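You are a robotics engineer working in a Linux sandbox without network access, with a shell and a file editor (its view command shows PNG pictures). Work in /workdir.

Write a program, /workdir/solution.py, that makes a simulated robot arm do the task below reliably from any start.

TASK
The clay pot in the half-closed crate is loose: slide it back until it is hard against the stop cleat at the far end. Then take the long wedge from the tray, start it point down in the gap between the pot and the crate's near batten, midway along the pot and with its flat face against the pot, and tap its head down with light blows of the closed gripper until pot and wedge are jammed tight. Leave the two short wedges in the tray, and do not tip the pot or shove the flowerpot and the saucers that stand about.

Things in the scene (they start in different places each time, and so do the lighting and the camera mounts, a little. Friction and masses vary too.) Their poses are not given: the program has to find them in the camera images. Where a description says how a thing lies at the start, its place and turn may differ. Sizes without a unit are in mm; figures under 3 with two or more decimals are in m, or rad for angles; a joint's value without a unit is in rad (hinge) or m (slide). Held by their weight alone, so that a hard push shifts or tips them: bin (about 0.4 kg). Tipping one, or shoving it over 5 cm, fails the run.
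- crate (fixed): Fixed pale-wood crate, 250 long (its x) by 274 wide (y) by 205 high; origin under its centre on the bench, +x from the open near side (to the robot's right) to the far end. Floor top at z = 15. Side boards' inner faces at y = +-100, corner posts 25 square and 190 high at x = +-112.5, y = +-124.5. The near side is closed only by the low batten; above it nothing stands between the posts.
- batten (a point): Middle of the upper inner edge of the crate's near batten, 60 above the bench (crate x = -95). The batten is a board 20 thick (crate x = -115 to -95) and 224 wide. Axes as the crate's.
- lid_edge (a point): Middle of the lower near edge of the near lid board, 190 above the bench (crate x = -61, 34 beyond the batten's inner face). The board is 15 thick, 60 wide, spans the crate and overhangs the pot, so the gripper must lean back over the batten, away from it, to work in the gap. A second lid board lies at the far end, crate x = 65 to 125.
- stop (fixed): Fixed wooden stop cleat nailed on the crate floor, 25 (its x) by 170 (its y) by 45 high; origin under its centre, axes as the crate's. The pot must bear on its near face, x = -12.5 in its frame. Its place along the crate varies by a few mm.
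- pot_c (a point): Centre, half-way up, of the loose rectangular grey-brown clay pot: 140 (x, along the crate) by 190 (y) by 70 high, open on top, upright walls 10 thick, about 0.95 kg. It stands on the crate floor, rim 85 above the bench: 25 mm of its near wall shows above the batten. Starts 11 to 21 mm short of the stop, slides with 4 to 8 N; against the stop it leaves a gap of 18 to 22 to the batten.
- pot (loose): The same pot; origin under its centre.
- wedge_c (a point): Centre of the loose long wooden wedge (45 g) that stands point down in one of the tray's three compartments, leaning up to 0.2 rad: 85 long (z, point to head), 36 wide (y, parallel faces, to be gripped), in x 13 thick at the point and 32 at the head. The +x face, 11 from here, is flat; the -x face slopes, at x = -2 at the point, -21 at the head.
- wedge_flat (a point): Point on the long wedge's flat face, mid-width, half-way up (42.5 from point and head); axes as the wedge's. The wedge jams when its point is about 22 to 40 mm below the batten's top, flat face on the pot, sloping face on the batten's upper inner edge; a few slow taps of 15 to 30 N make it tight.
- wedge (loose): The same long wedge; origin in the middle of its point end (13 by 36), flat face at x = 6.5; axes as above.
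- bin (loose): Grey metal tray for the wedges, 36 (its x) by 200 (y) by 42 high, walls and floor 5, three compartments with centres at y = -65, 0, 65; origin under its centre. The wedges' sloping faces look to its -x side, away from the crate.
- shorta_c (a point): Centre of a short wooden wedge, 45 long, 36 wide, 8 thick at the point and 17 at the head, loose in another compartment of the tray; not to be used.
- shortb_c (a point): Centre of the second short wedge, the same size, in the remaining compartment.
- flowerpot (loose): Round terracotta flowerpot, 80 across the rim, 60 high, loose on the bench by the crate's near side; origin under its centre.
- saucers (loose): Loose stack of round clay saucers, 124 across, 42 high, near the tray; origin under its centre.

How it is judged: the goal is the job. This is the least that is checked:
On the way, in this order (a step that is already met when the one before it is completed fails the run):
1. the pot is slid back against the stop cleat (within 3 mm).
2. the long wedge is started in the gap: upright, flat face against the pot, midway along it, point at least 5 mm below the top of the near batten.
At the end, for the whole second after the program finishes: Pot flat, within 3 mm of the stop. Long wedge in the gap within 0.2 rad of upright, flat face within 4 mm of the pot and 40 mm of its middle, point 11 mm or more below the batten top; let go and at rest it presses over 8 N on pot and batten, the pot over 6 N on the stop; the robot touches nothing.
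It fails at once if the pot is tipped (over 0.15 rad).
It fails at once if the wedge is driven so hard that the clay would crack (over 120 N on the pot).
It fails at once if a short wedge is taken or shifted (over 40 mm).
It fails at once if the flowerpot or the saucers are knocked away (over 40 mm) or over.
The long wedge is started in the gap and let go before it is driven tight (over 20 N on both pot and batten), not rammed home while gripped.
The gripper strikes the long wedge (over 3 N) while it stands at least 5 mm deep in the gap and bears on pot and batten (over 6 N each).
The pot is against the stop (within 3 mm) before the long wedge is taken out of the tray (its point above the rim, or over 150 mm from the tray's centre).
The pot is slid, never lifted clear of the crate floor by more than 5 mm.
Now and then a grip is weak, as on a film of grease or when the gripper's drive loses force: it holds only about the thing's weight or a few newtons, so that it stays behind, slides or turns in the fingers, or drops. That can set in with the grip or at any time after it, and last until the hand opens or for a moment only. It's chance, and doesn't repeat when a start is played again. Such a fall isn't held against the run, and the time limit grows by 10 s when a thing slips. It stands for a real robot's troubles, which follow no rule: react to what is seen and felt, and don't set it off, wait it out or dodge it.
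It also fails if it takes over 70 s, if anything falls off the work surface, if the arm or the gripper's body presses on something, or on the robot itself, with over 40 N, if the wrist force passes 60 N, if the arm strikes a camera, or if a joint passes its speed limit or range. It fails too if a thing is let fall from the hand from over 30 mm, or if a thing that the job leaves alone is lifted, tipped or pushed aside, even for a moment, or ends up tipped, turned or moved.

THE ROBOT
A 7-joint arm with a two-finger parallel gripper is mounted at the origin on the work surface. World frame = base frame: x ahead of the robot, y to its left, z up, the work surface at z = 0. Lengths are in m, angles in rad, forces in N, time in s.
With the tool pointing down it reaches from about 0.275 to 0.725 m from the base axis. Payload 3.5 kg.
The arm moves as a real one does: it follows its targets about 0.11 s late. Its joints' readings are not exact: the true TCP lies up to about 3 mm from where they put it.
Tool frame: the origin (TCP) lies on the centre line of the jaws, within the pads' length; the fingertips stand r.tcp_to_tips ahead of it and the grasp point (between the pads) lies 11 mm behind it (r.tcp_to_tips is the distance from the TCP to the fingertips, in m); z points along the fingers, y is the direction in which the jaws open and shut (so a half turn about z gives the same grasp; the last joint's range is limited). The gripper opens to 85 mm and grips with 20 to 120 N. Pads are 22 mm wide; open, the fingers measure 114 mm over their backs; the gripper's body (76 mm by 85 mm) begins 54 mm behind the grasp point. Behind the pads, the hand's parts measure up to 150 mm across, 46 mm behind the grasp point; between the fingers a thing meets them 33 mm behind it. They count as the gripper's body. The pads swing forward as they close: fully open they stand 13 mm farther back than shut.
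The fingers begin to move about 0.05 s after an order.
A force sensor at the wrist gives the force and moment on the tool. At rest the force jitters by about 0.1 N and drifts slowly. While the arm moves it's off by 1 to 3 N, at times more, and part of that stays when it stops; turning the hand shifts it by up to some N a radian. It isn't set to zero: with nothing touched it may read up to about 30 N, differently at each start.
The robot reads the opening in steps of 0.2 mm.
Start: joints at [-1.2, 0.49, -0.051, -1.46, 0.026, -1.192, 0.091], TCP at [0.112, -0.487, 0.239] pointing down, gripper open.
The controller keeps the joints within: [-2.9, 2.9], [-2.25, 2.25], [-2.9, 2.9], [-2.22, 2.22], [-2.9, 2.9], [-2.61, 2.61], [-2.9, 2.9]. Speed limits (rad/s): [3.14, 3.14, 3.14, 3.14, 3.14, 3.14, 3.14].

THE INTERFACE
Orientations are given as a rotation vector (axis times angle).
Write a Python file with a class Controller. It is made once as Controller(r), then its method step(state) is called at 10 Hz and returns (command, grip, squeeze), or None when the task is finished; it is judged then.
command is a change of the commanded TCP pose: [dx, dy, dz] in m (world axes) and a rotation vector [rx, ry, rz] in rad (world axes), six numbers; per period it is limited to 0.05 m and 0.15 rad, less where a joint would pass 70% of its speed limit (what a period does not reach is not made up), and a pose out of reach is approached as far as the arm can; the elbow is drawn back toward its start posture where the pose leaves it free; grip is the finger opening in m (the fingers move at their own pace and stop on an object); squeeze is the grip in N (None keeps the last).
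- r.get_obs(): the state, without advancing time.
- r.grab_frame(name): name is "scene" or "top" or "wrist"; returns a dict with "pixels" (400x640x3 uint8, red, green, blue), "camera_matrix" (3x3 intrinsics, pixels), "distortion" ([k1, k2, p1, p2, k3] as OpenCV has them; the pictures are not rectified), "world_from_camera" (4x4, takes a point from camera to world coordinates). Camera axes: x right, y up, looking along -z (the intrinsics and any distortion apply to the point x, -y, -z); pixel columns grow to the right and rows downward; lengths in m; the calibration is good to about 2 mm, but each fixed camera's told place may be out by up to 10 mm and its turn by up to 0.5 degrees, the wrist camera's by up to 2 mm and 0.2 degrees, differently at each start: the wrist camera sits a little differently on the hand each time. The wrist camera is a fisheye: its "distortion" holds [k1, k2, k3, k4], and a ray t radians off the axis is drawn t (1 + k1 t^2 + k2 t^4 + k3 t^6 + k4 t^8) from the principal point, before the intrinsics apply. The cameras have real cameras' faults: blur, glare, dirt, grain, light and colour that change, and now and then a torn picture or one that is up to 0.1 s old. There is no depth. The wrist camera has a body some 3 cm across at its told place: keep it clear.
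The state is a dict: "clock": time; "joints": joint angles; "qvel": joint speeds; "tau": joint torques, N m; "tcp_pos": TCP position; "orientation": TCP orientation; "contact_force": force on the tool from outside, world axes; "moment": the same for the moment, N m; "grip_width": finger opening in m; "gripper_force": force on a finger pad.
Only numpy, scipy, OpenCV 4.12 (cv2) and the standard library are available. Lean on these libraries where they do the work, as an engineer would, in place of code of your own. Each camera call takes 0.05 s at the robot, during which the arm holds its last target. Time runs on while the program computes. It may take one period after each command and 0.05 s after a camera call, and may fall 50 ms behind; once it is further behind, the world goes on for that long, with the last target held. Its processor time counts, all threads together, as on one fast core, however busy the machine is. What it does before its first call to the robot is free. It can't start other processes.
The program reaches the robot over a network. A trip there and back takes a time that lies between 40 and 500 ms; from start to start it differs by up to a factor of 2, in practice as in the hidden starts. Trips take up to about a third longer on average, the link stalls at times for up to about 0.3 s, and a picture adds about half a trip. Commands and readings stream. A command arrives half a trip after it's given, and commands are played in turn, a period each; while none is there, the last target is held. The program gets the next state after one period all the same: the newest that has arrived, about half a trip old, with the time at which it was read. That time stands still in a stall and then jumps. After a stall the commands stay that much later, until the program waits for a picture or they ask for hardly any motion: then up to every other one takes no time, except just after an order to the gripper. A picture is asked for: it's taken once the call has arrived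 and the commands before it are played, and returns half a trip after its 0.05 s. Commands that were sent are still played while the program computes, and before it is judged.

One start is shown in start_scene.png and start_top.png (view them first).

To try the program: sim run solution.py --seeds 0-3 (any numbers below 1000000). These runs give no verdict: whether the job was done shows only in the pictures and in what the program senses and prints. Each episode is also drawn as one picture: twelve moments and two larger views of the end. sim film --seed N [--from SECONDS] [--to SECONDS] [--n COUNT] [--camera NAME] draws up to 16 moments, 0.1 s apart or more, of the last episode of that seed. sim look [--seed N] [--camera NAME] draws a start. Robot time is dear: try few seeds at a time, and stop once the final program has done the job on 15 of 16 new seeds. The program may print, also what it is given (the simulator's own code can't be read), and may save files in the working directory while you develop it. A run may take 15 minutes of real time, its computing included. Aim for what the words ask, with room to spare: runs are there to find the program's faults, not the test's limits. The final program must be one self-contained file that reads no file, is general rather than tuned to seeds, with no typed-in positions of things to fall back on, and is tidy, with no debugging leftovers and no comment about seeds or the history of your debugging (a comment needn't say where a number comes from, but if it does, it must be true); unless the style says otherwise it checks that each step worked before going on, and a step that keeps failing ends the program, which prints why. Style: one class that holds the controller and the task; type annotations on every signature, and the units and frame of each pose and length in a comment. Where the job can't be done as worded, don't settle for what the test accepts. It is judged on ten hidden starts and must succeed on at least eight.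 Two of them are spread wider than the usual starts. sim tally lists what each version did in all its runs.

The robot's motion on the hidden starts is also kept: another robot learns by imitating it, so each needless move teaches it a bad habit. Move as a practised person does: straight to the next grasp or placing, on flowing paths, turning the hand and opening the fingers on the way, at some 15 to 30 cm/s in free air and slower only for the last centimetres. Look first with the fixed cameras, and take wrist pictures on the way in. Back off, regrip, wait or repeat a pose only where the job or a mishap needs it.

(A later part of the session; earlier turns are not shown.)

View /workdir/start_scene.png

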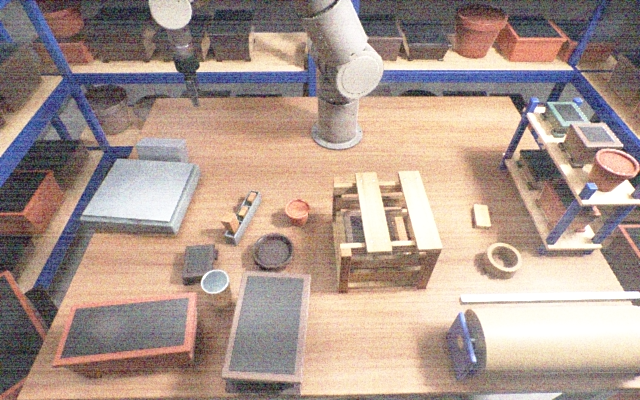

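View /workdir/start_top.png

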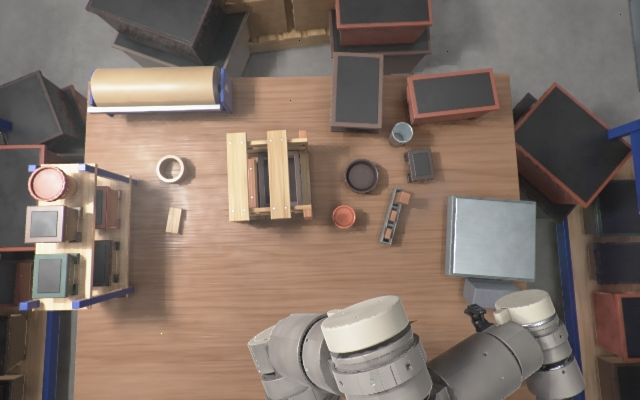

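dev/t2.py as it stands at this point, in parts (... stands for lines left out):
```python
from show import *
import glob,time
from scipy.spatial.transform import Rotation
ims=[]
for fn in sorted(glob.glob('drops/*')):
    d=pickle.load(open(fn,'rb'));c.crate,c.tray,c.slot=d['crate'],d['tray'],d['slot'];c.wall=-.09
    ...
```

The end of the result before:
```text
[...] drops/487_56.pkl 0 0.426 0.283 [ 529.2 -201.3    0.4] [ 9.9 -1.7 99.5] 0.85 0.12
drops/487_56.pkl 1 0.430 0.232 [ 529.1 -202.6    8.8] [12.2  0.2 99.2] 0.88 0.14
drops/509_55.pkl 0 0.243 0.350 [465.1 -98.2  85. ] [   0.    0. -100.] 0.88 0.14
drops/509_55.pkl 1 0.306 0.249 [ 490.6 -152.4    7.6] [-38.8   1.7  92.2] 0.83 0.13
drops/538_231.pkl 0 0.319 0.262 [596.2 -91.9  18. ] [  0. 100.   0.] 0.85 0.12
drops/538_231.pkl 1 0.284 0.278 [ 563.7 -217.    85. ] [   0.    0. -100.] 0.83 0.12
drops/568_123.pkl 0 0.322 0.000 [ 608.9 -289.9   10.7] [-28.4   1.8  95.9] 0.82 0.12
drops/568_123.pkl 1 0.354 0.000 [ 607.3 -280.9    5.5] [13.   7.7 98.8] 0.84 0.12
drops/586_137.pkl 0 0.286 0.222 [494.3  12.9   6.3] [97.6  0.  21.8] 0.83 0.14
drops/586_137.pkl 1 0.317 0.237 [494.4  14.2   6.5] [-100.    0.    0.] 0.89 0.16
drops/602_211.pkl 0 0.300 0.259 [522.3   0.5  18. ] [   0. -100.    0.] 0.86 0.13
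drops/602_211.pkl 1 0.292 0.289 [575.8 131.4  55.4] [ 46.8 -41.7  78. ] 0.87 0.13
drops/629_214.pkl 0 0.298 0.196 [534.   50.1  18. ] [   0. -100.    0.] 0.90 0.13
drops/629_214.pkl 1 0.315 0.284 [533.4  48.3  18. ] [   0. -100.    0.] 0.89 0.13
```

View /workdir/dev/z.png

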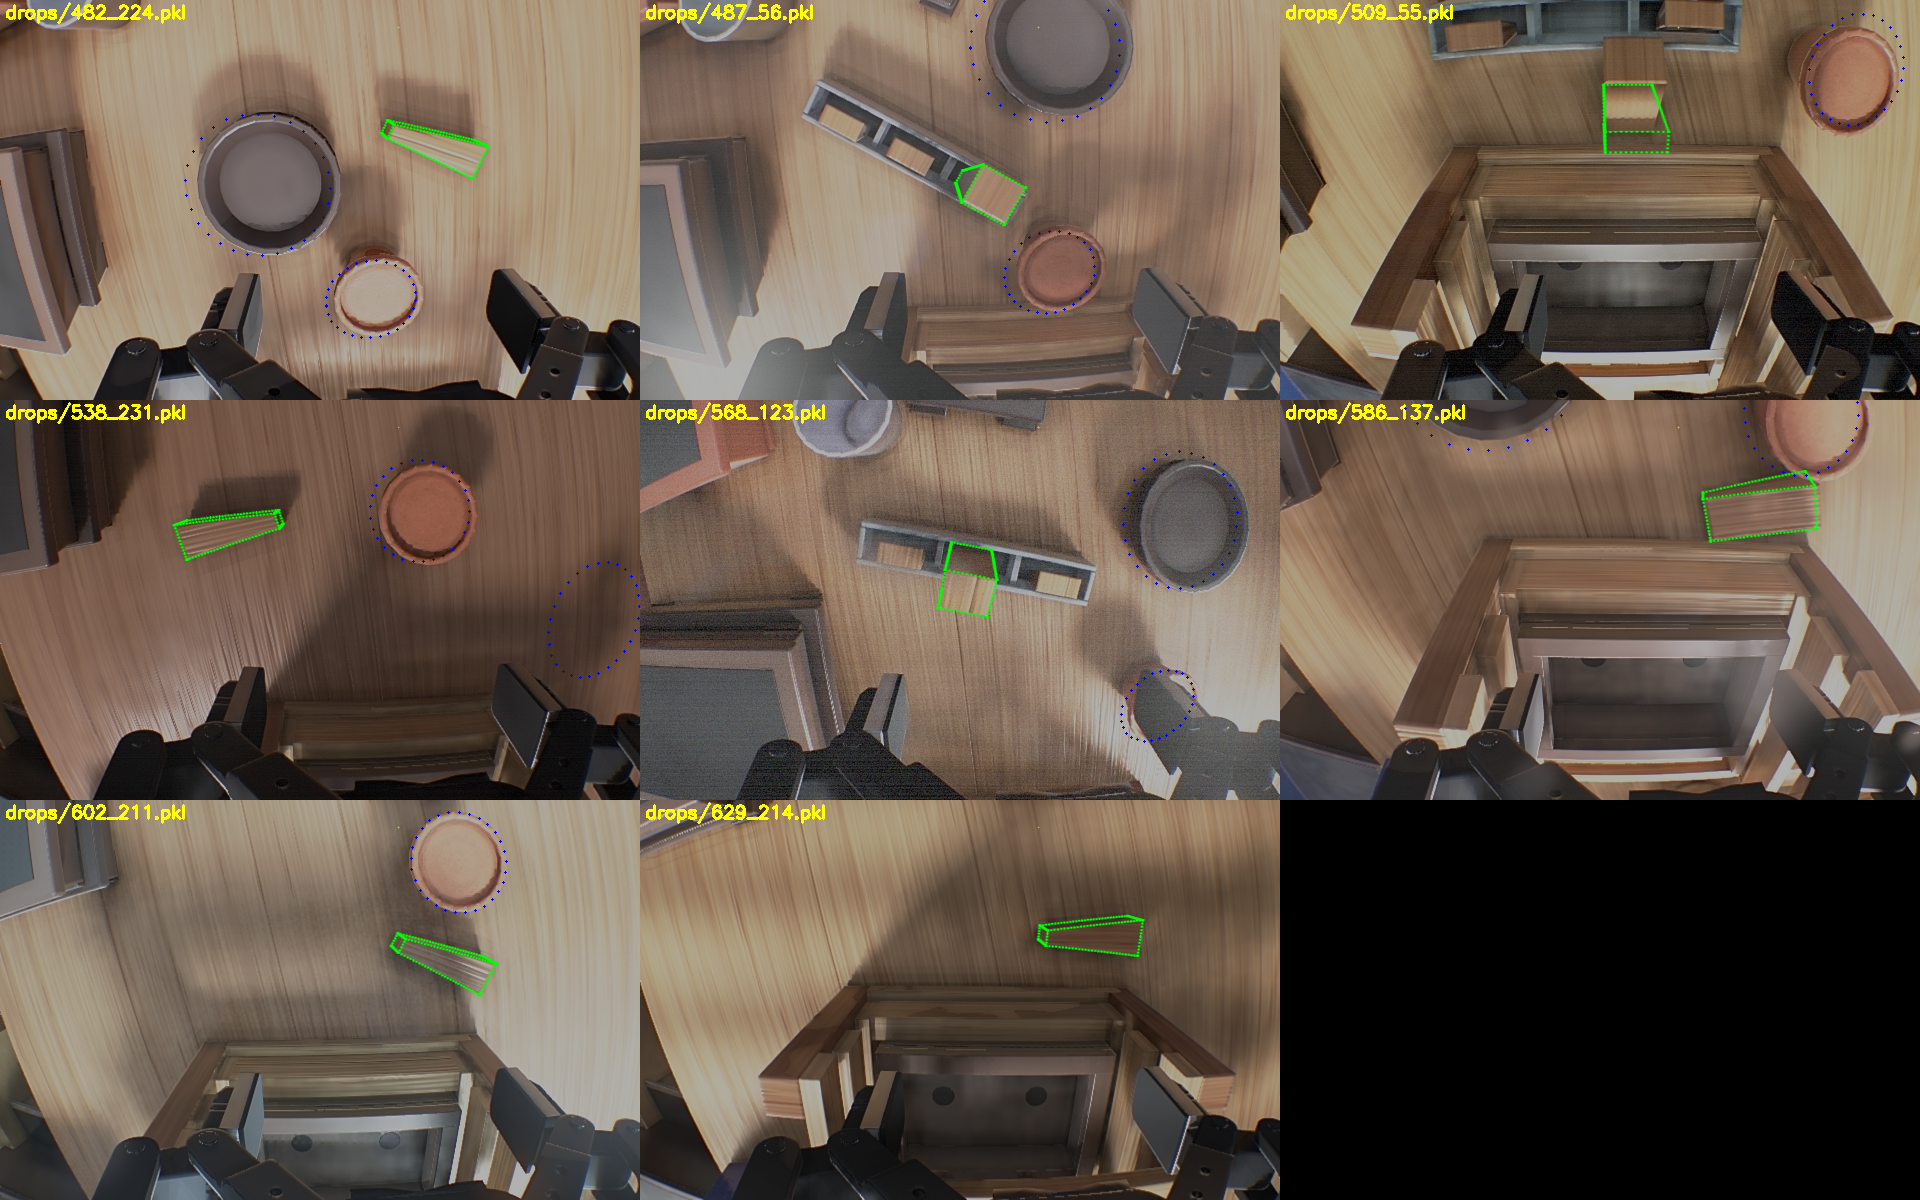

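```bash
cd /workdir/dev; cat > p3.py <<'E'
from ed import *
rep('import Rotation\n','import Rotation, Slerp\n')
rep('import chain','import chain, product')
rep('''Steps = Generator''','''Legs = list[tuple[Array, float]]        # world TCP poses, each with the speed (m/s) at which it is approached
View = tuple[Frame, Array, Array]       # a wrist picture with its edge maps and depth map
Steps = Generator''')
rep('''        self.script =''','''        self.gripped = 0.0              # the opening, m, at which the fingers met the wedge
        self.first_frames: list[Frame] = []     # the fixed cameras' pictures of the untouched bench
        self.first_middle = np.zeros(2)         # m, world x and y: midway from crate to tray as they showed it
        self.relief = np.zeros((1, 1))          # height map of the known things, m
        self.script =''')
swap('task','''
    def task(self) -> Steps:
        self.target = self.tool()
        self.target[:3, 3] = self.START_TCP
        self.survey()
        yield from self.seat_pot()
        gripped = yield from self.take_wedge()
        for _ in range(2 * self.TRIES):
            if gripped and (yield from self.start_wedge()):
                break
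            yield from self.find_wedge()
            if self.started():
                yield from self.glide(self.route(self.target, self.at_crate([-0.120, 0, 0.165], self.TAP_LEAN))
                                      + [(self.hammer(self.head()[2] + 0.008), self.NEAR)])
                if (yield from self.see_started()):
                    break
            gripped = yield from self.regrip()
        else:
            raise RuntimeError("the wedge could not be started in the gap")
        yield from self.tap_wedge()
        print("Done: the pot is against the stop and the wedge is tight.")
''')
rep('''            if crate_score > 0.45 and tray_score > 0.55:
''','''            if crate_score > 0.45 and tray_score > 0.55:
                self.first_frames, self.first_middle = frames, (self.crate + self.tray)[:2, 3] / 2
''')
swap('way_out','')
swap('take_wedge','''
    def take_wedge(self) -> Steps:
        """Leave the crate, look at the long wedge on the way in and grip its head; True if it is held."""
        def above() -> Array:
            """TCP pose, world, from which the wedge is seen between the fingers."""
            return self.easy(self.tray @ self.hand([-0.038, self.slot * self.SLOT_PITCH, 0.138], 0.44))

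        yield from self.glide([(self.at_crate([-0.105, 0, 0.088], self.PUSH_LEAN), self.NEAR),
                               (self.at_crate([-0.135, 0, 0.150], self.PUSH_LEAN), 0.2),
                               (above(), self.FAST)], grip=(2, self.OPEN))
        for _ in range(self.TRIES):
            slot = self.slot
            seen = yield from self.see_tray()
            if self.slot != slot:
                yield from self.glide([(above(), self.FAST)])
            elif seen:
                return (yield from self.grip_wedge(self.hand(self.GRIP_TCP, self.GRIP_LEAN), self.WEDGE_WIDTH))
        raise RuntimeError("the wrist camera does not show the long wedge in the tray")

    def grip_wedge(self, grip: Array, width: float) -> Steps:
        """Close in on the TCP pose `grip` (wedge frame), where the wedge is `width` m across; True if it is held."""
        grasp, rest = self.wedge @ grip, self.state["contact_force"]
        self.held = np.linalg.inv(grip)
        close_in = self.glide([(grasp @ self.pose([0, 0, -0.035]), 0.15), (grasp, 0.08)], smooth=0.4)
        reached = yield from self.watch(close_in, lambda: np.linalg.norm(self.state["contact_force"] - rest) < 12)
        if reached:
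            yield from self.fingers(0.0)
        self.gripped = self.state["grip_width"]
        self.relief = self.map_things()
        return reached and abs(self.gripped - width) < 0.006
''')
swap('holding','''
    def holding(self) -> bool:
        return abs(self.state["grip_width"] - self.gripped) < 0.004
''')
swap('start_wedge','''
    def start_wedge(self) -> Steps:
        """Carry the wedge to the crate, lower it along the pot's wall and let go; True if it stands there."""
        legs = self.lift()
        legs += self.route(legs[-1][0], self.easy(self.carrying(0.065, 0.095)), laden=True)
        for _ in range(self.TRIES):
            if not (yield from self.carry(legs + [(self.easy(self.carrying(0.008, 0.092), 0.06), 0.2)])):
                return False
            frame = yield from self.snap()
            if not self.see_held(frame):
                legs = []
                continue
            self.see_gap(frame)

            # Stop a little above the depth at which the wedge fills the gap: let go, it slides the rest.
            depth = np.clip((self.wall - self.BATTEN_X - 2 * self.FLAT_X) / self.TAPER - 0.008, 0.015, 0.028)
            yield from self.lower([(self.carrying(0.003, 0.078), self.NEAR), (self.carrying(0.0015, 0.062), 0.05),
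                                   (self.carrying(0.0015, self.BATTEN_TOP - depth), 0.035)])
            if not self.holding() or self.in_crate()[2, 3] < self.BATTEN_TOP - 0.008:
                break
            legs = []       # the point has landed on something: go up and look again
        else:
            raise RuntimeError("the wedge does not go into the gap")
        if not self.holding():
            return False
        yield from self.fingers(0.054)
        yield from self.glide([(self.hammer(self.head()[2] + 0.008), self.NEAR)], smooth=0.3)
        return (yield from self.see_started())

    def carrying(self, back: float, z: float) -> Array:
        """TCP pose, world, with the held wedge upright, `back` m short of the pot and its point at crate z, m.

        If it has turned in the fingers, the wedge is tilted as far as keeps the hand clear of the lid.
        """
        lean = np.arctan2(self.held[2, 0], -self.held[2, 2])
        wedge = self.pose([self.wall - self.FLAT_X - back, 0, z], pitch=min(lean - self.PUSH_LEAN, 0))
        return self.crate @ wedge @ np.linalg.inv(self.held)

    def lift(self) -> Legs:
        """Legs that draw the gripped wedge out of its place and raise it above the things on the bench."""
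        up = self.wedge[:3, 2] if self.wedge[2, 2] > 0.9 else np.array([0.0, 0.0, 1.0])
        rise = 0.100 - min(self.wedge[2, 3], 0.06)
        return [(self.pose(up * rise * 0.6) @ self.target, 0.15), (self.easy(self.pose(up * rise) @ self.target), 0.2)]

    def carry(self, legs: Legs) -> Steps:
        """Move with the wedge; True if it is still in the fingers."""
        yield from self.watch(self.glide(legs), self.holding)
        self.wedge = self.tool() @ self.held
        return self.holding()

    def lower(self, legs: Legs) -> Steps:
        """Move with the wedge until it meets something underneath."""
        rest = self.state["contact_force"]
        done = yield from self.watch(self.glide(legs, smooth=0.3),
                                     lambda: self.holding() and (self.state["contact_force"] - rest)[2] < 5)
        if not done:
            yield self.command(self.tool())
        self.wedge = self.target @ self.held

    def in_crate(self) -> Array:
        """The wedge's pose in the crate frame."""
        return np.linalg.solve(self.crate, self.wedge)

    def started(self) -> bool:
        """Whether the wedge stands upright in the gap, flat face on the pot and midway along it."""
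        wedge = self.in_crate()
        x, y, z = wedge[:3, 3]
        return bool(abs(x + self.FLAT_X - self.wall) < 0.005 and abs(y) < 0.025 and z < self.BATTEN_TOP - 0.012
                    and Rotation.from_matrix(wedge[:3, :3]).magnitude() < 0.15)
''')
swap('tap_wedge','''
    def tap_wedge(self) -> Steps:
        """Tap the head with the closed fingertips until a full blow no longer sinks it."""
        yield from self.fingers(0.0)
        rest = self.state["contact_force"]
        level = self.head()[2]          # m, crate z of the head
        aim = level - 0.003             # m, crate z to which the blow is sent
        firm = 0
        for _ in range(12):
            force, lowest, all_felt = yield from self.blow(aim, level + 0.008, rest)
            self.note("tap", force, lowest * 1e3, aim * 1e3, all_felt)
            sunk, level = level - lowest, min(lowest, level) if force < 5 else lowest
            firm += force > 15
            if firm >= 3 and force > 0.85 * self.TAP_FORCE and sunk < 0.0005:
                break
            if all_felt or force > self.TAP_FORCE:
                aim -= np.clip((self.TAP_FORCE - force) / self.TAP_STIFFNESS, -0.002, 0.0028)
            if aim < self.WEDGE_LENGTH + 0.008:
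                raise RuntimeError("the wedge goes down to the crate's floor without tightening")
        else:
            raise RuntimeError("the wedge does not tighten")
        yield from self.glide([(self.at_crate([-0.110, 0, 0.160], self.TAP_LEAN), 0.15)])
        if not (yield from self.see_started()):
            raise RuntimeError("the wedge does not stand in the gap after the blows")
''')
swap('blow','''
    def blow(self, aim: float, top: float, rest: Array) -> Steps:
        """Strike down to crate z = `aim` and rise to `top` (m); `rest` is the force read with nothing touched.

        Returns the peak force, the lowest crate z reached, and whether the readings caught the stroke's bottom.
        """
        force, heights = 0.0, {}        # heights by the clock of their reading
        zero = self.hammer(0.0)[2, 3]
        for command in chain(self.glide([(self.hammer(aim), 0.05)], smooth=0.15), self.hold(1),
                             self.glide([(self.hammer(top), 0.08)], smooth=0.15), self.hold(10)):
            height = heights[self.state["clock"]] = self.state["tcp_pos"][2] - zero
            force, lowest = max(force, (self.state["contact_force"] - rest)[2]), min(heights.values())
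            if not command.any() and lowest < min(top - 0.005, height - 0.0005):
                break
            yield command
        return force, lowest, sum(height < lowest + 0.0005 for height in heights.values()) > 1
''')
rep("TAP_STIFFNESS = 9000.0","TAP_STIFFNESS = 7000.0")
rep('''    def note(self''','''    # ---------------------------------------------------------------- after a slip

    def find_wedge(self) -> Steps:
        """Look for the wedge from above: where it was last known, then before and behind that along its way."""
        way = self.crate[:3, 3] - self.tray[:3, 3]
        yaw = np.arctan2(self.crate[1, 0], self.crate[0, 0])
        last = self.wedge[:3, 3] * [1, 1, 0]
        for shift in (0.0, -0.13, 0.13):
            around = last + shift * way / np.linalg.norm(way)
            views = []
            for place in ([0.01, 0.03, 0.225], [-0.04, -0.03, 0.225]):
                look = self.easy(self.pose(around, yaw) @ self.hand(place, 0.0))
                legs = self.back_off()
                yield from self.glide(legs + self.route(legs[-1][0] if legs else self.target, look), grip=(len(legs), 0.085))
                views.append(self.view((yield from self.snap())))
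            self.wedge, score = self.search(views, around)
            self.note("search", score, self.wedge[:3, 3] * 1e3, self.wedge[2, :3])
            if score > self.FOUND:
                return
        raise RuntimeError("the wedge has slipped and cannot be found")

    def back_off(self) -> Legs:
        """A leg back along the fingers, if the hand is down among the things."""
        return [(self.easy(self.target @ self.pose([0, 0, -0.06])), 0.15)] if self.target[2, 3] < 0.15 else []

    def regrip(self) -> Steps:
        """Pick the wedge up; True if it is now held for the gap. If it lies wrong for that, stand it in the tray."""
        grip, width, stand = self.plan_grip()
        self.note("plan", grip[:3, 3] * 1e3, grip[:3, 2], width * 1e3, -1 if stand is None else stand[0, 0])
        legs = self.back_off()
        above = self.wedge @ grip @ self.pose([0, 0, -0.07])
        yield from self.glide(legs + self.route(legs[-1][0] if legs else self.target, above), grip=(len(legs), width + 0.024))
        yield from self.settle()
        if not (yield from self.grip_wedge(grip, width)):
            return False
        if stand is None:
            return True

        def standing(rise: float) -> Array:
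            """TCP pose, world, with the wedge `rise` m above its place in the tray."""
            return self.pose([0, 0, rise]) @ stand @ np.linalg.inv(self.held)

        legs = self.lift()
        if (yield from self.carry(legs + self.route(legs[-1][0], standing(0.06), laden=True))):
            self.see_held((yield from self.snap()))
            yield from self.lower([(standing(0.03), self.NEAR), (standing(0.0), 0.03)])
            yield from self.fingers(width + 0.02)
        return False

    def plan_grip(self) -> tuple[Array, float, Optional[Array]]:
        """Choose a grip on the wedge as it lies.

        Returns the TCP's pose in the wedge frame, the wedge's width there (m) and, unless that grip
        serves for the gap, the world pose in which to stand the wedge in the tray.
        """
        grips = []      # the TCP's pose in the wedge frame, the width, whether it serves for the gap
        ahead = self.pose([0, 0, 0.011])        # from the grasp point to the TCP
        for lean, flip in product((0.0, 0.36, 0.55, 0.75, 0.95, 1.1, -0.36, -0.55, -0.75, -0.95, -1.1), (0.0, np.pi)):
            turn = self.pose([0, 0, 0], flip) @ ahead
            for x in (-0.0125, -0.018, -0.006, 0.002):
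                grips.append((self.hand([x, 0, 0.078 if abs(lean) < 0.6 else 0.072], lean) @ turn, self.WEDGE_WIDTH,
                              0.3 < lean < 1.0 and not flip and x < -0.01))
            between_faces = self.pose([-0.008, 0, 0.071], pitch=-self.TAPER / 2) @ self.pose([0, 0, 0], np.pi / 2)
            grips.append((between_faces @ self.hand([-0.006 * np.sign(lean), 0, 0], lean) @ turn, 0.030, False))

        slot = self.tray @ self.pose([0, self.slot * self.SLOT_PITCH, 0.022])
        stands = [slot @ self.pose([0, 0, 0], yaw, 0, roll) @ self.pose([0.002, 0, 0])
                  for yaw, roll in product((0.0, np.pi), (0.0, 0.2, -0.2))]
        plans = []
        for grip, width, direct in grips:
            pick = self.wedge @ grip
            if not all(self.can_hold(tcp, width + 0.024)
                       for tcp in (pick, pick @ self.pose([0, 0, -0.07]), self.pose([0, 0, 0.04]) @ pick)):
                continue
            cost = 1 - abs(pick[2, 2]) + 10 * abs(grip[0, 3] + 0.0085)
            in_gap = self.crate @ self.pose([self.wall - self.FLAT_X - 0.002, 0, 0.045]) @ grip
            if direct and self.can_hold(in_gap, width, margin=-0.002):
                plans.append((cost + 1 + in_gap[2, 2], grip, width, None))
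            for i, stand in enumerate(stands):
                if self.can_hold(stand @ grip, width + 0.02) and self.stretch(stand @ grip) < self.EASY_REACH:
                    plans.append((cost + 3 + (stand @ grip)[2, 2] + 0.2 * (i > 2) + 0.15 * (i % 3 > 0), grip, width, stand))
        if not plans:
            raise RuntimeError("the wedge has slipped and lies where the hand cannot take it")
        return min(plans, key=lambda plan: plan[0])[1:]

    def can_hold(self, tcp: Array, opening: float, margin: float = 0.002) -> bool:
        """Whether the arm reaches a world TCP pose with the hand, open by `opening` m, `margin` m above all things."""
        twist = self.split(tcp)[5] - np.arctan2(tcp[1, 3], tcp[0, 3])
        return (0.38 < self.stretch(tcp) < 0.755 and abs(twist) < 2.35 and tcp[2, 2] < -0.4
                and self.clearance(self.apply(tcp, self.hand_points(opening))) > margin)

    def note(self''')
swap('glide','''
    def glide(self, legs: Legs, smooth: float = 0.5, grip: Optional[tuple[int, float]] = None) -> Steps:
        """Flow through the legs, blending them over `smooth` s.

        `grip` is (leg, opening in m): the fingers get their order as that leg begins.
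        """
        knots = np.array([self.target] + [pose for pose, _ in legs])
        places, turns = knots[:, :3, 3], Rotation.from_matrix(knots[:, :3, :3])
        lengths = np.maximum(np.linalg.norm(np.diff(places, axis=0), axis=1),
                             (turns[1:] * turns[:-1].inv()).magnitude() * self.TURN_RADIUS)
        times = np.r_[0, np.cumsum(lengths / [speed for _, speed in legs] + 1e-6)]
        turning, weights = Slerp(times, turns), np.hanning(27)[1:-1]
        for t in np.arange(1, np.ceil((times[-1] + 0.9 * smooth) / self.PERIOD)) * self.PERIOD:
            if grip and t - smooth / 2 >= times[grip[0]]:
                self.grip = grip[1]
            window = np.linspace(t - smooth, t, len(weights)).clip(0, times[-1])
            place = [np.average(np.interp(window, times, axis), weights=weights) for axis in places.T]
            yield self.command(self.poses(np.array([place]), turning(window).mean(weights))[0])
        yield self.command(legs[-1][0])

    def route(self, start: Array, goal: Array, laden: bool = False) -> Legs:
        """Legs between world TCP poses: straight, or arched over the things in the way if they must be."""
        first, last = self.split(start), self.split(goal)
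        points = self.hand_points(self.state["grip_width"] if laden else 0.085)
        if laden:
            points = np.r_[points, self.wedge_solid(self.held)[0]]
        for arch in (0.0, 0.05, 0.10, 0.15):
            path = [self.easy(self.join(first + (last - first) * u + [0, 0, arch * np.sin(np.pi * u) ** 0.5, 0, 0, 0]))
                    for u in np.arange(1, 10) / 10]
            if all(self.clearance(self.apply(tcp, points)) > 0.01 for tcp in path):
                break
        return [(tcp, self.FAST) for tcp in path + [goal]]

    def settle(self) -> Steps:
        """Let the arm come to rest, and take note if it fell short of its target."""
        for _ in range(10):
            if np.abs(self.state["qvel"]).max() < 0.05:
                break
            yield np.zeros(6)
        error = self.offset(self.target, self.tool())
        self.note("resync", error * 1e3, np.abs(self.state["qvel"]).max())
        if np.linalg.norm(error[:3]) > 0.004 or np.linalg.norm(error[3:]) > 0.02:
            self.target = self.tool()
''')
swap('snap','''
    def snap(self) -> Steps:
        """Take a wrist picture as the hand comes to rest."""
        yield from self.hold(1)
        for _ in range(5):
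            frame = self.robot.grab_frame("wrist")
            self.state = self.robot.get_obs()
            if np.abs(self.state["qvel"]).max() < 0.05:
                break
        yield from self.settle()
        return frame
''')
rep('''    def stretch(self''','''    @staticmethod
    def split(tcp: Array) -> Array:
        """A world TCP pose as place (m), tilt from pointing down (rotation vector x, y) and yaw.

        The yaw is counted the way round that the last joint can follow: within a half turn of the TCP's bearing.
        """
        tilt = Rotation.align_vectors([tcp[:3, 2]], [[0, 0, -1]])[0]
        x, y, _ = tilt.inv().apply(tcp[:3, 0])
        bearing = np.arctan2(tcp[1, 3], tcp[0, 3])
        return np.r_[tcp[:3, 3], tilt.as_rotvec()[:2], bearing + (np.arctan2(y, x) - bearing + np.pi) % (2 * np.pi) - np.pi]

    def join(self, parts: Array) -> Array:
        """The inverse of `split`."""
        return self.moved(self.pose(parts[:3], parts[5], roll=np.pi), np.r_[0, 0, 0, parts[3:5], 0])

    def stretch(self''')
rep('''    def map_things(self) -> Array:
        """Height map, m, of the crate, the tray, the flowerpot and the saucers; rows along world y."""
''','''    @staticmethod
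    def hand_points(opening: float) -> Array:
        """Points, m, tool frame, on the pads, links, body, camera and wrist."""
        w = opening * 500       # mm from the tool's centre line to a pad
        return np.array([*product((-11, 0, 11), (-w - 14, -w, w, w + 14), (6, -15, -35)),
                         *product((-19, 19), (-70, -45, 45, 70), (-55, -80)),
                         *product((-38, 0, 38), (-42, -14, 14, 42), (-65, -110, -150)),
                         *product((60, 95), (-41, -5), (-118, -152)),
                         *product((-50, 0, 50), (-50, 0, 50), (-200, -270)),
                         *product((-90, 0, 90), (-90, 0, 90), (-350,))]) / 1000

    def clearance(self, points: Array) -> float:
        """Least height, m, of world points above the bench and the known things."""
        return float((points[:, 2] - self.height(points)).min())

    def map_things(self) -> Array:
        """Height map, m, of the crate, the tray, the flowerpot and the saucers; rows along world y."""
''')
rep("in self.discs:","in self.find_discs():")
rep('''    def height(self, relief: Array, points: Array) -> Array:
        """A height map's values, m, under world points."""
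        cells = np.int32((points[..., :2] - self.MAP_CORNER) / self.MAP_CELL + 0.5)
        return relief[cells[..., 1].clip(0, relief.shape[0] - 1), cells[..., 0].clip(0, relief.shape[1] - 1)]''',
'''    def height(self, points: Array) -> Array:
        """The height map's values, m, under world points."""
        cells = np.int32((points[..., :2] - self.MAP_CORNER) / self.MAP_CELL + 0.5).clip(0, np.array(self.relief.shape[::-1]) - 1)
        return self.relief[cells[..., 1], cells[..., 0]]''')
rep("self.height(self.relief, ","self.height(")
rep("def find_discs(self, frames: Sequence[Frame])","def find_discs(self)")
rep('''        centre, half, cell = (self.crate[:2, 3] + self.tray[:2, 3]) / 2, 0.32, 0.004
''','''        middle, half, cell = (self.crate + self.tray)[:2, 3] / 2, 0.32, 0.004
''')
rep('''            for frame in frames:
                view = self.plan_view(frame, self.colours(frame) @ np.float32(weights), centre, half, top, cell)
''','''            for frame in self.first_frames:
                view = self.plan_view(frame, self.colours(frame), self.first_middle, half, top, cell) @ np.float32(weights)
''')
rep("            discs.append((centre - half","            # Counted from `middle`, which the wrist camera has refined, the fixed cameras' error drops out.\n            discs.append((middle - half")
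swap('see_tray','''
    def see_tray(self) -> Steps:
        """Refine the tray's pose and find the long wedge in it, in the expected compartment first; True if seen."""
        def poses(p: Array) -> tuple[Array, Array]:
            """World poses of the tray and of the wedge, which rests against its -x wall."""
            tray = self.tray @ self.pose(p[:3], p[3])
            return tray, tray @ self.pose([0.004 + p[4], slot * self.SLOT_PITCH + p[5], 0.006], p[6], p[7] - 0.1)

        def solids(p: Array) -> Array:
            tray, wedge = poses(p)
            return np.r_[self.tray_solids(tray), self.wedge_solid(wedge)]

        frame = yield from self.snap()
        for slot in sorted((-1, 0, 1), key=lambda slot: slot != self.slot):
            p, seen = self.fit(frame, solids, [0.01, 0.01, 0.002, 0.03, 0.002, 0.005, 0.03, 0.05])
            if seen[0] > 0.45 and seen[2] > 0.55:
                (self.tray, self.wedge), self.slot = poses(p), slot
                return True
        return False
''')
swap('see_held','''
    def see_held(self, frame: Frame) -> bool:
        """Measure how the wedge sits in the fingers; True if it was seen."""
        tool, seen_best = self.tool(), 0.0
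        expected = self.held
        for swing in (0.0, -0.25, 0.25, -0.5):      # rad that it may have turned between the pads
            def held(p: Array) -> Array:
                return self.pose(p[:3], pitch=swing + p[3]) @ expected

            p, (seen,) = self.fit(frame, lambda p: self.wedge_solid(tool @ held(p)), [0.003, 0.001, 0.006, 0.1])
            if seen > max(seen_best, 0.5):
                self.held, seen_best = held(p), seen
            if seen > 0.66:
                break
        return seen_best > 0

    def see_gap(self, frame: Frame) -> None:
        """Measure the batten and the pot's wall in the picture that shows the held wedge."""
        def solids(p: Array) -> Array:
            return np.r_[self.crate_solids(self.crate @ self.pose(p[:3]), self.wall + p[3]), wedge]

        wedge = self.wedge_solid(self.tool() @ self.held)
        p, seen = self.fit(frame, solids, [0.001, 0.001, 0.001, 0.0015], reaches=(12, 5))
        if seen.mean() > 0.3:
            self.crate, self.wall = self.crate @ self.pose(p[:3]), self.wall + p[3]
''')
swap('see_started','''
    def see_started(self) -> Steps:
        """Look at the wedge by the gap; True if it stands in it."""
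        for _ in range(2):
            frame = yield from self.snap()
            found, score = self.search([self.view(frame)], None)
            self.note("started?", score, np.linalg.solve(self.crate, found)[:3, 3] * 1e3, found[2, :3])
            if score > self.FOUND:
                self.wedge = found
            if score > self.FOUND and self.started():
                break
        else:
            return False
        y, z = self.in_crate()[1:3, 3]

        def wedge(p: Array) -> Array:
            return self.crate @ self.pose(p[:3] + p[3:6] + [self.wall - self.FLAT_X, y, z], *p[6:])

        def solids(p: Array) -> Array:
            return np.r_[self.crate_solids(self.crate @ self.pose(p[:3]), self.wall), self.wedge_solid(wedge(p))]

        p, _ = self.fit(frame, solids, [0.001, 0.001, 0.001, 0.001, 0.002, 0.004, 0.02, 0.02, 0.05], reaches=(12, 5))
        self.wedge = wedge(p)
        return self.started()
''')
swap('search','''
    def search(self, views: Sequence[View], around: Optional[Array]) -> tuple[Array, float]:
        """World pose and score of the best match to the long wedge in wrist pictures.

        It is sought by the gap and, if `around` (m, world) is given, in the tray and on the bench about there.
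        """
        def draw(parent: Array, n: int, low: Sequence[float], high: Sequence[float]) -> Array:
            """n world poses between bounds on x, y, z (m), yaw, pitch and roll in the parent's frame."""
            drawn = self.rng.uniform(low, high, (n, 6))
            return parent @ self.poses(drawn[:, :3], Rotation.from_euler("ZYX", drawn[:, 3:]))

        # Each family: the poses to start from, the steps to try (m and rad, world), a bonus for being likely.
        loose, level = np.array([0.004, 0.004, 0.004, 0.1, 0.1, 0.1]), np.array([0.004, 0.004, 0, 0, 0, 0.1])
        gap = self.crate @ self.pose([self.wall - self.FLAT_X, 0, 0])
        families = [(draw(gap, 2500, [-0.002, -0.015, 0.018, -0.03, -0.05, -0.1], [0.002, 0.015, 0.046, 0.03, 0.05, 0.1]),
                     loose / 6, 0.03),
                    (draw(gap, 10000, [-0.035, -0.02, 0.03, -0.2, -0.4, -0.3], [0, 0.02, 0.07, 0.2, 1.1, 0.3]), loose, 0)]
        if around is not None:
            for yaw in (0, np.pi):
                slot = self.tray @ self.pose([0, self.slot * self.SLOT_PITCH, 0.006], yaw)
                families.append((draw(slot, 4000, [-0.008, -0.012, 0, -0.1, -0.13, 0], [0.008, 0.012, 0, 0.1, 0.35, 0]),
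                                 loose * [0.3, 0.3, 0, 0.2, 0.2, 0.2], 0.03))
            slope = np.arctan(self.TAPER)
            resting = np.array([self.pose([0, 0, self.FLAT_X], pitch=np.pi / 2),
                                self.pose([0, 0, self.FLAT_X * np.cos(slope)], np.pi, slope - np.pi / 2),
                                self.pose([0, 0, self.WEDGE_WIDTH / 2], np.pi / 2, roll=np.pi / 2),
                                self.pose([0, 0, self.WEDGE_WIDTH / 2], -np.pi / 2, roll=-np.pi / 2)])    # head toward +x
            spots = draw(self.pose([*around[:2], 0]), 120000, [-0.2, -0.2, 0, -np.pi, 0, 0], [0.2, 0.2, 0, np.pi, 0, 0])
            sides = resting[self.rng.integers(len(resting), size=len(spots))]
            families.append((spots @ sides, level, 0.03))

            # Where a thing is in the way, the wedge leans on it or lies in it.
            reach = np.arange(1, 10) * 0.008
            floor = self.height(spots[:, :3, 3])
            rise = self.height(spots[:, None, :3, 3] + spots[:, None, :3, 0] * reach[:, None]) - floor[:, None]
            pitch = np.arctan(rise.clip(0, 0.07) / reach).max(1)
            raised = self.poses(np.outer(floor, [0, 0, 1]), Rotation.from_rotvec(np.outer(pitch, [0, -1, 0])))
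            families.append(((spots @ raised @ sides)[(floor + pitch > 0) & (floor < 0.07)], loose, 0))
        matches = [(*self.climb(views, poses, steps), bonus) for poses, steps, bonus in families if len(poses)]
        return max(matches, key=lambda match: match[1] + match[2])[:2]
''')
swap('climb','''
    def climb(self, views: Sequence[View], poses: Array, spread: Array) -> tuple[Array, float]:
        """Improve the best of many world poses of the wedge by random steps of `spread` (m and rad, world)."""
        def rate(poses: Array, sharpness: int) -> Array:
            return np.mean([self.wedge_scores(frame, maps[sharpness], depth, poses) for frame, maps, depth in views], axis=0)

        scores = np.concatenate([rate(poses[i:i + 10000], 0) for i in range(0, len(poses), 10000)])
        kept = min(len(poses) // 80, 800)
        for i in range(9):
            poses = poses[np.argsort(-scores)[:max(int(kept * 0.65 ** i), 4)]]
            steps = self.rng.normal(size=(len(poses), min(8 + 6 * i, 40), 6)) * spread * 0.78 ** i
            steps[:, 0] = 0
            middle = (poses @ [0, 0, self.WEDGE_LENGTH / 2, 1])[:, None, :3]
            moves = self.poses(steps[..., :3].reshape(-1, 3), Rotation.from_rotvec(steps[..., 3:].reshape(-1, 3)))
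            moves = moves.reshape(len(poses), -1, 4, 4)
            moves[..., :3, 3] += middle - (moves[..., :3, :3] @ middle[..., None])[..., 0]
            tries = moves @ poses[:, None]
            scores = rate(tries.reshape(-1, 4, 4), i // 3).reshape(len(poses), -1)
            poses, scores = tries[np.arange(len(poses)), scores.argmax(1)], scores.max(1)
        return poses[scores.argmax()], float(scores.max())
''')
rep('''        return (total * weights).sum(1) / weights.sum(1).clip(1) / 4
''','''        contrast = total / 4
        return ((contrast - contrast ** 2) * weights).sum(1) / weights.sum(1).clip(1)    # a missing edge weighs most
''')
rep('''    def edge_maps(''','''    def view(self, frame: Frame) -> View:
        return frame, self.edge_maps(frame), self.depth_map(frame)

    def edge_maps(''')
rep("    TRIES = 3\n","    FOUND = 0.13                        # least score of a match to the wedge\n    TRIES = 3\n")
E
python3 p3.py; cat > t2.py <<'E'
from show import *
import glob,time
ims=[]
oc=c.climb;L=[]
def cl(*a):
    r=oc(*a);L.append(r[1]);return r
c.climb=cl
for fn in sorted(glob.glob('drops/*')):
    d=pickle.load(open(fn,'rb'));c.crate,c.tray,c.slot=d['crate'],d['tray'],d['slot'];c.wall=-.09
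    c.first_frames=d['frames'][0];c.first_middle=(c.crate+c.find_tray(c.first_frames)[0])[:2,3]/2
    t=time.time();c.relief=c.map_things();tm=time.time()-t;c.wedge=c.crate.copy();V=[]
    for k,(f,st) in enumerate(d['pics']):
        c.state=st;V.append(c.view(f))
    t=time.time();L.clear();W,s=c.search(V,d['p']);t1=time.time();c.wedge=W;c.wall=-.075
    try: g,w,st=c.plan_grip();pl=(g[:3,3]*1e3,g[:3,2]*10,w,None if st is None else st[:2,0])
    except RuntimeError as e: pl=e
    print(fn,'%.3f'%s,np.array(L)*100,W[:3,3]*1e3,W[2,:3]*100,'%.2f %.2f %.2f'%(tm,t1-t,time.time()-t1),pl)
    f,c.state=d['pics'][0];ims.append(draw(f,c.wedge_solid(W),c.finger_solids(),fn))
sheet(ims)
for fn in sorted(glob.glob('runs/*.pkl')):
    d=pickle.load(open(fn,'rb'))
    for x in d['fits']:
        if x['name']!='see_started': continue
        c.crate,c.tray,c.slot,c.wall,c.state=x['crate'],x['tray'],x['slot'],x['wall'],x['state'];c.first_frames=d['frames'][0];c.first_middle=(c.crate+c.tray)[:2,3]/2;c.relief=c.map_things()
        t=time.time();L.clear();c.wedge,s=c.search([c.view(x['f'])],None);print(fn,np.array(L)*100,c.in_crate()[:3,3]*1e3,c.started(),round(time.time()-t,2),((x['S'][-1,:4].mean(0)-c.crate[:3,3])@c.crate[:3,:3])*1e3)
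E
OMP_NUM_THREADS=1 python3 t2.py 0
```

View /workdir/dev/z.png

```text
drops/482_224.pkl 0.217 [ 0.   0.   8.5  8.6 21.7 16.7] [ 460.3 -227.9   18. ] [   0. -100.    0.] 0.03 1.43 0.01 the wedge has slipped and lies where the hand cannot take it
drops/487_56.pkl 0.241 [ 4.8 10.2 24.1 24.  16.6 23.6] [ 529.  -202.6    7.4] [11.3  0.1 99.4] 0.02 1.44 0.09 (array([-8.6,  0. , 67.7]), array([ 3.5,  0. , -9.4]), 0.036, None)
drops/509_55.pkl 0.213 [ 6.5 12.6 12.1 11.4 15.8 21.3] [466.9 -87.2   4.7] [-73.2   1.6  68.1] 0.02 1.75 0.05 (array([-8.6,  0. , 67.7]), array([ 3.5,  0. , -9.4]), 0.036, None)
drops/538_231.pkl 0.190 [ 6.6 10.3  8.   8.1 19.  12.8] [595.6 -91.8  18. ] [  0. 100.   0.] 0.02 1.70 0.01 the wedge has slipped and lies where the hand cannot take it
drops/568_123.pkl 0.196 [ 0.   6.4 19.6 17.5 16.1 18.2] [ 611.6 -284.4    8.4] [-21.1   1.3  97.7] 0.03 1.73 0.08 (array([-8.6,  0. , 67.7]), array([ 3.5,  0. , -9.4]), 0.036, None)
drops/586_137.pkl 0.189 [ 5.4 10.2  0.   0.  18.9 19.1] [494.2  13.3   6.5] [-100.    0.    0.] 0.03 1.81 0.01 the wedge has slipped and lies where the hand cannot take it
drops/602_211.pkl 0.183 [ 7.2 15.7  0.   0.  18.3 17. ] [521.7  -0.3  18. ] [   0. -100.    0.] 0.03 1.70 0.02 the wedge has slipped and lies where the hand cannot take it
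drops/629_214.pkl 0.201 [ 4.1 10.7  0.   0.  20.1 16. ] [534.2  49.   18. ] [   0. -100.    0.] 0.03 1.70 0.01 the wedge has slipped and lies where the hand cannot take it
runs/500_57.pkl [20.4 19.2] [-75.9   3.   40. ] False 0.14 [-84.6   0.6  36.2]
runs/500_57.pkl [18.8 18.6] [-79.7   2.2  34.3] True 0.13 [-83.6   0.9  33.3]
runs/518_101.pkl [19.4 17.9] [-79.3  -0.3  31.7] True 0.14 [-81.4  -1.1  29.4]
runs/518_101.pkl [17.4 17.5] [-81.7  -0.   28.2] True 0.13 [-80.2  -0.1  26. ]
runs/563_122.pkl [19.5 19.1] [-75.7   0.9  27.2] True 0.13 [-80.7   0.2  26.3]
runs/563_122.pkl [19.3 18.5] [-82.2   0.4  25.7] True 0.13 [-81.    0.3  26.3]
runs/672_78.pkl [18.9 16.6] [-83.6   1.   27.6] True 0.13 [-81.3   0.6  26.1]
runs/672_78.pkl [19.7 19. ] [-85.6  -1.2  25.2] True 0.13 [-81.5  -0.1  25.6]
```

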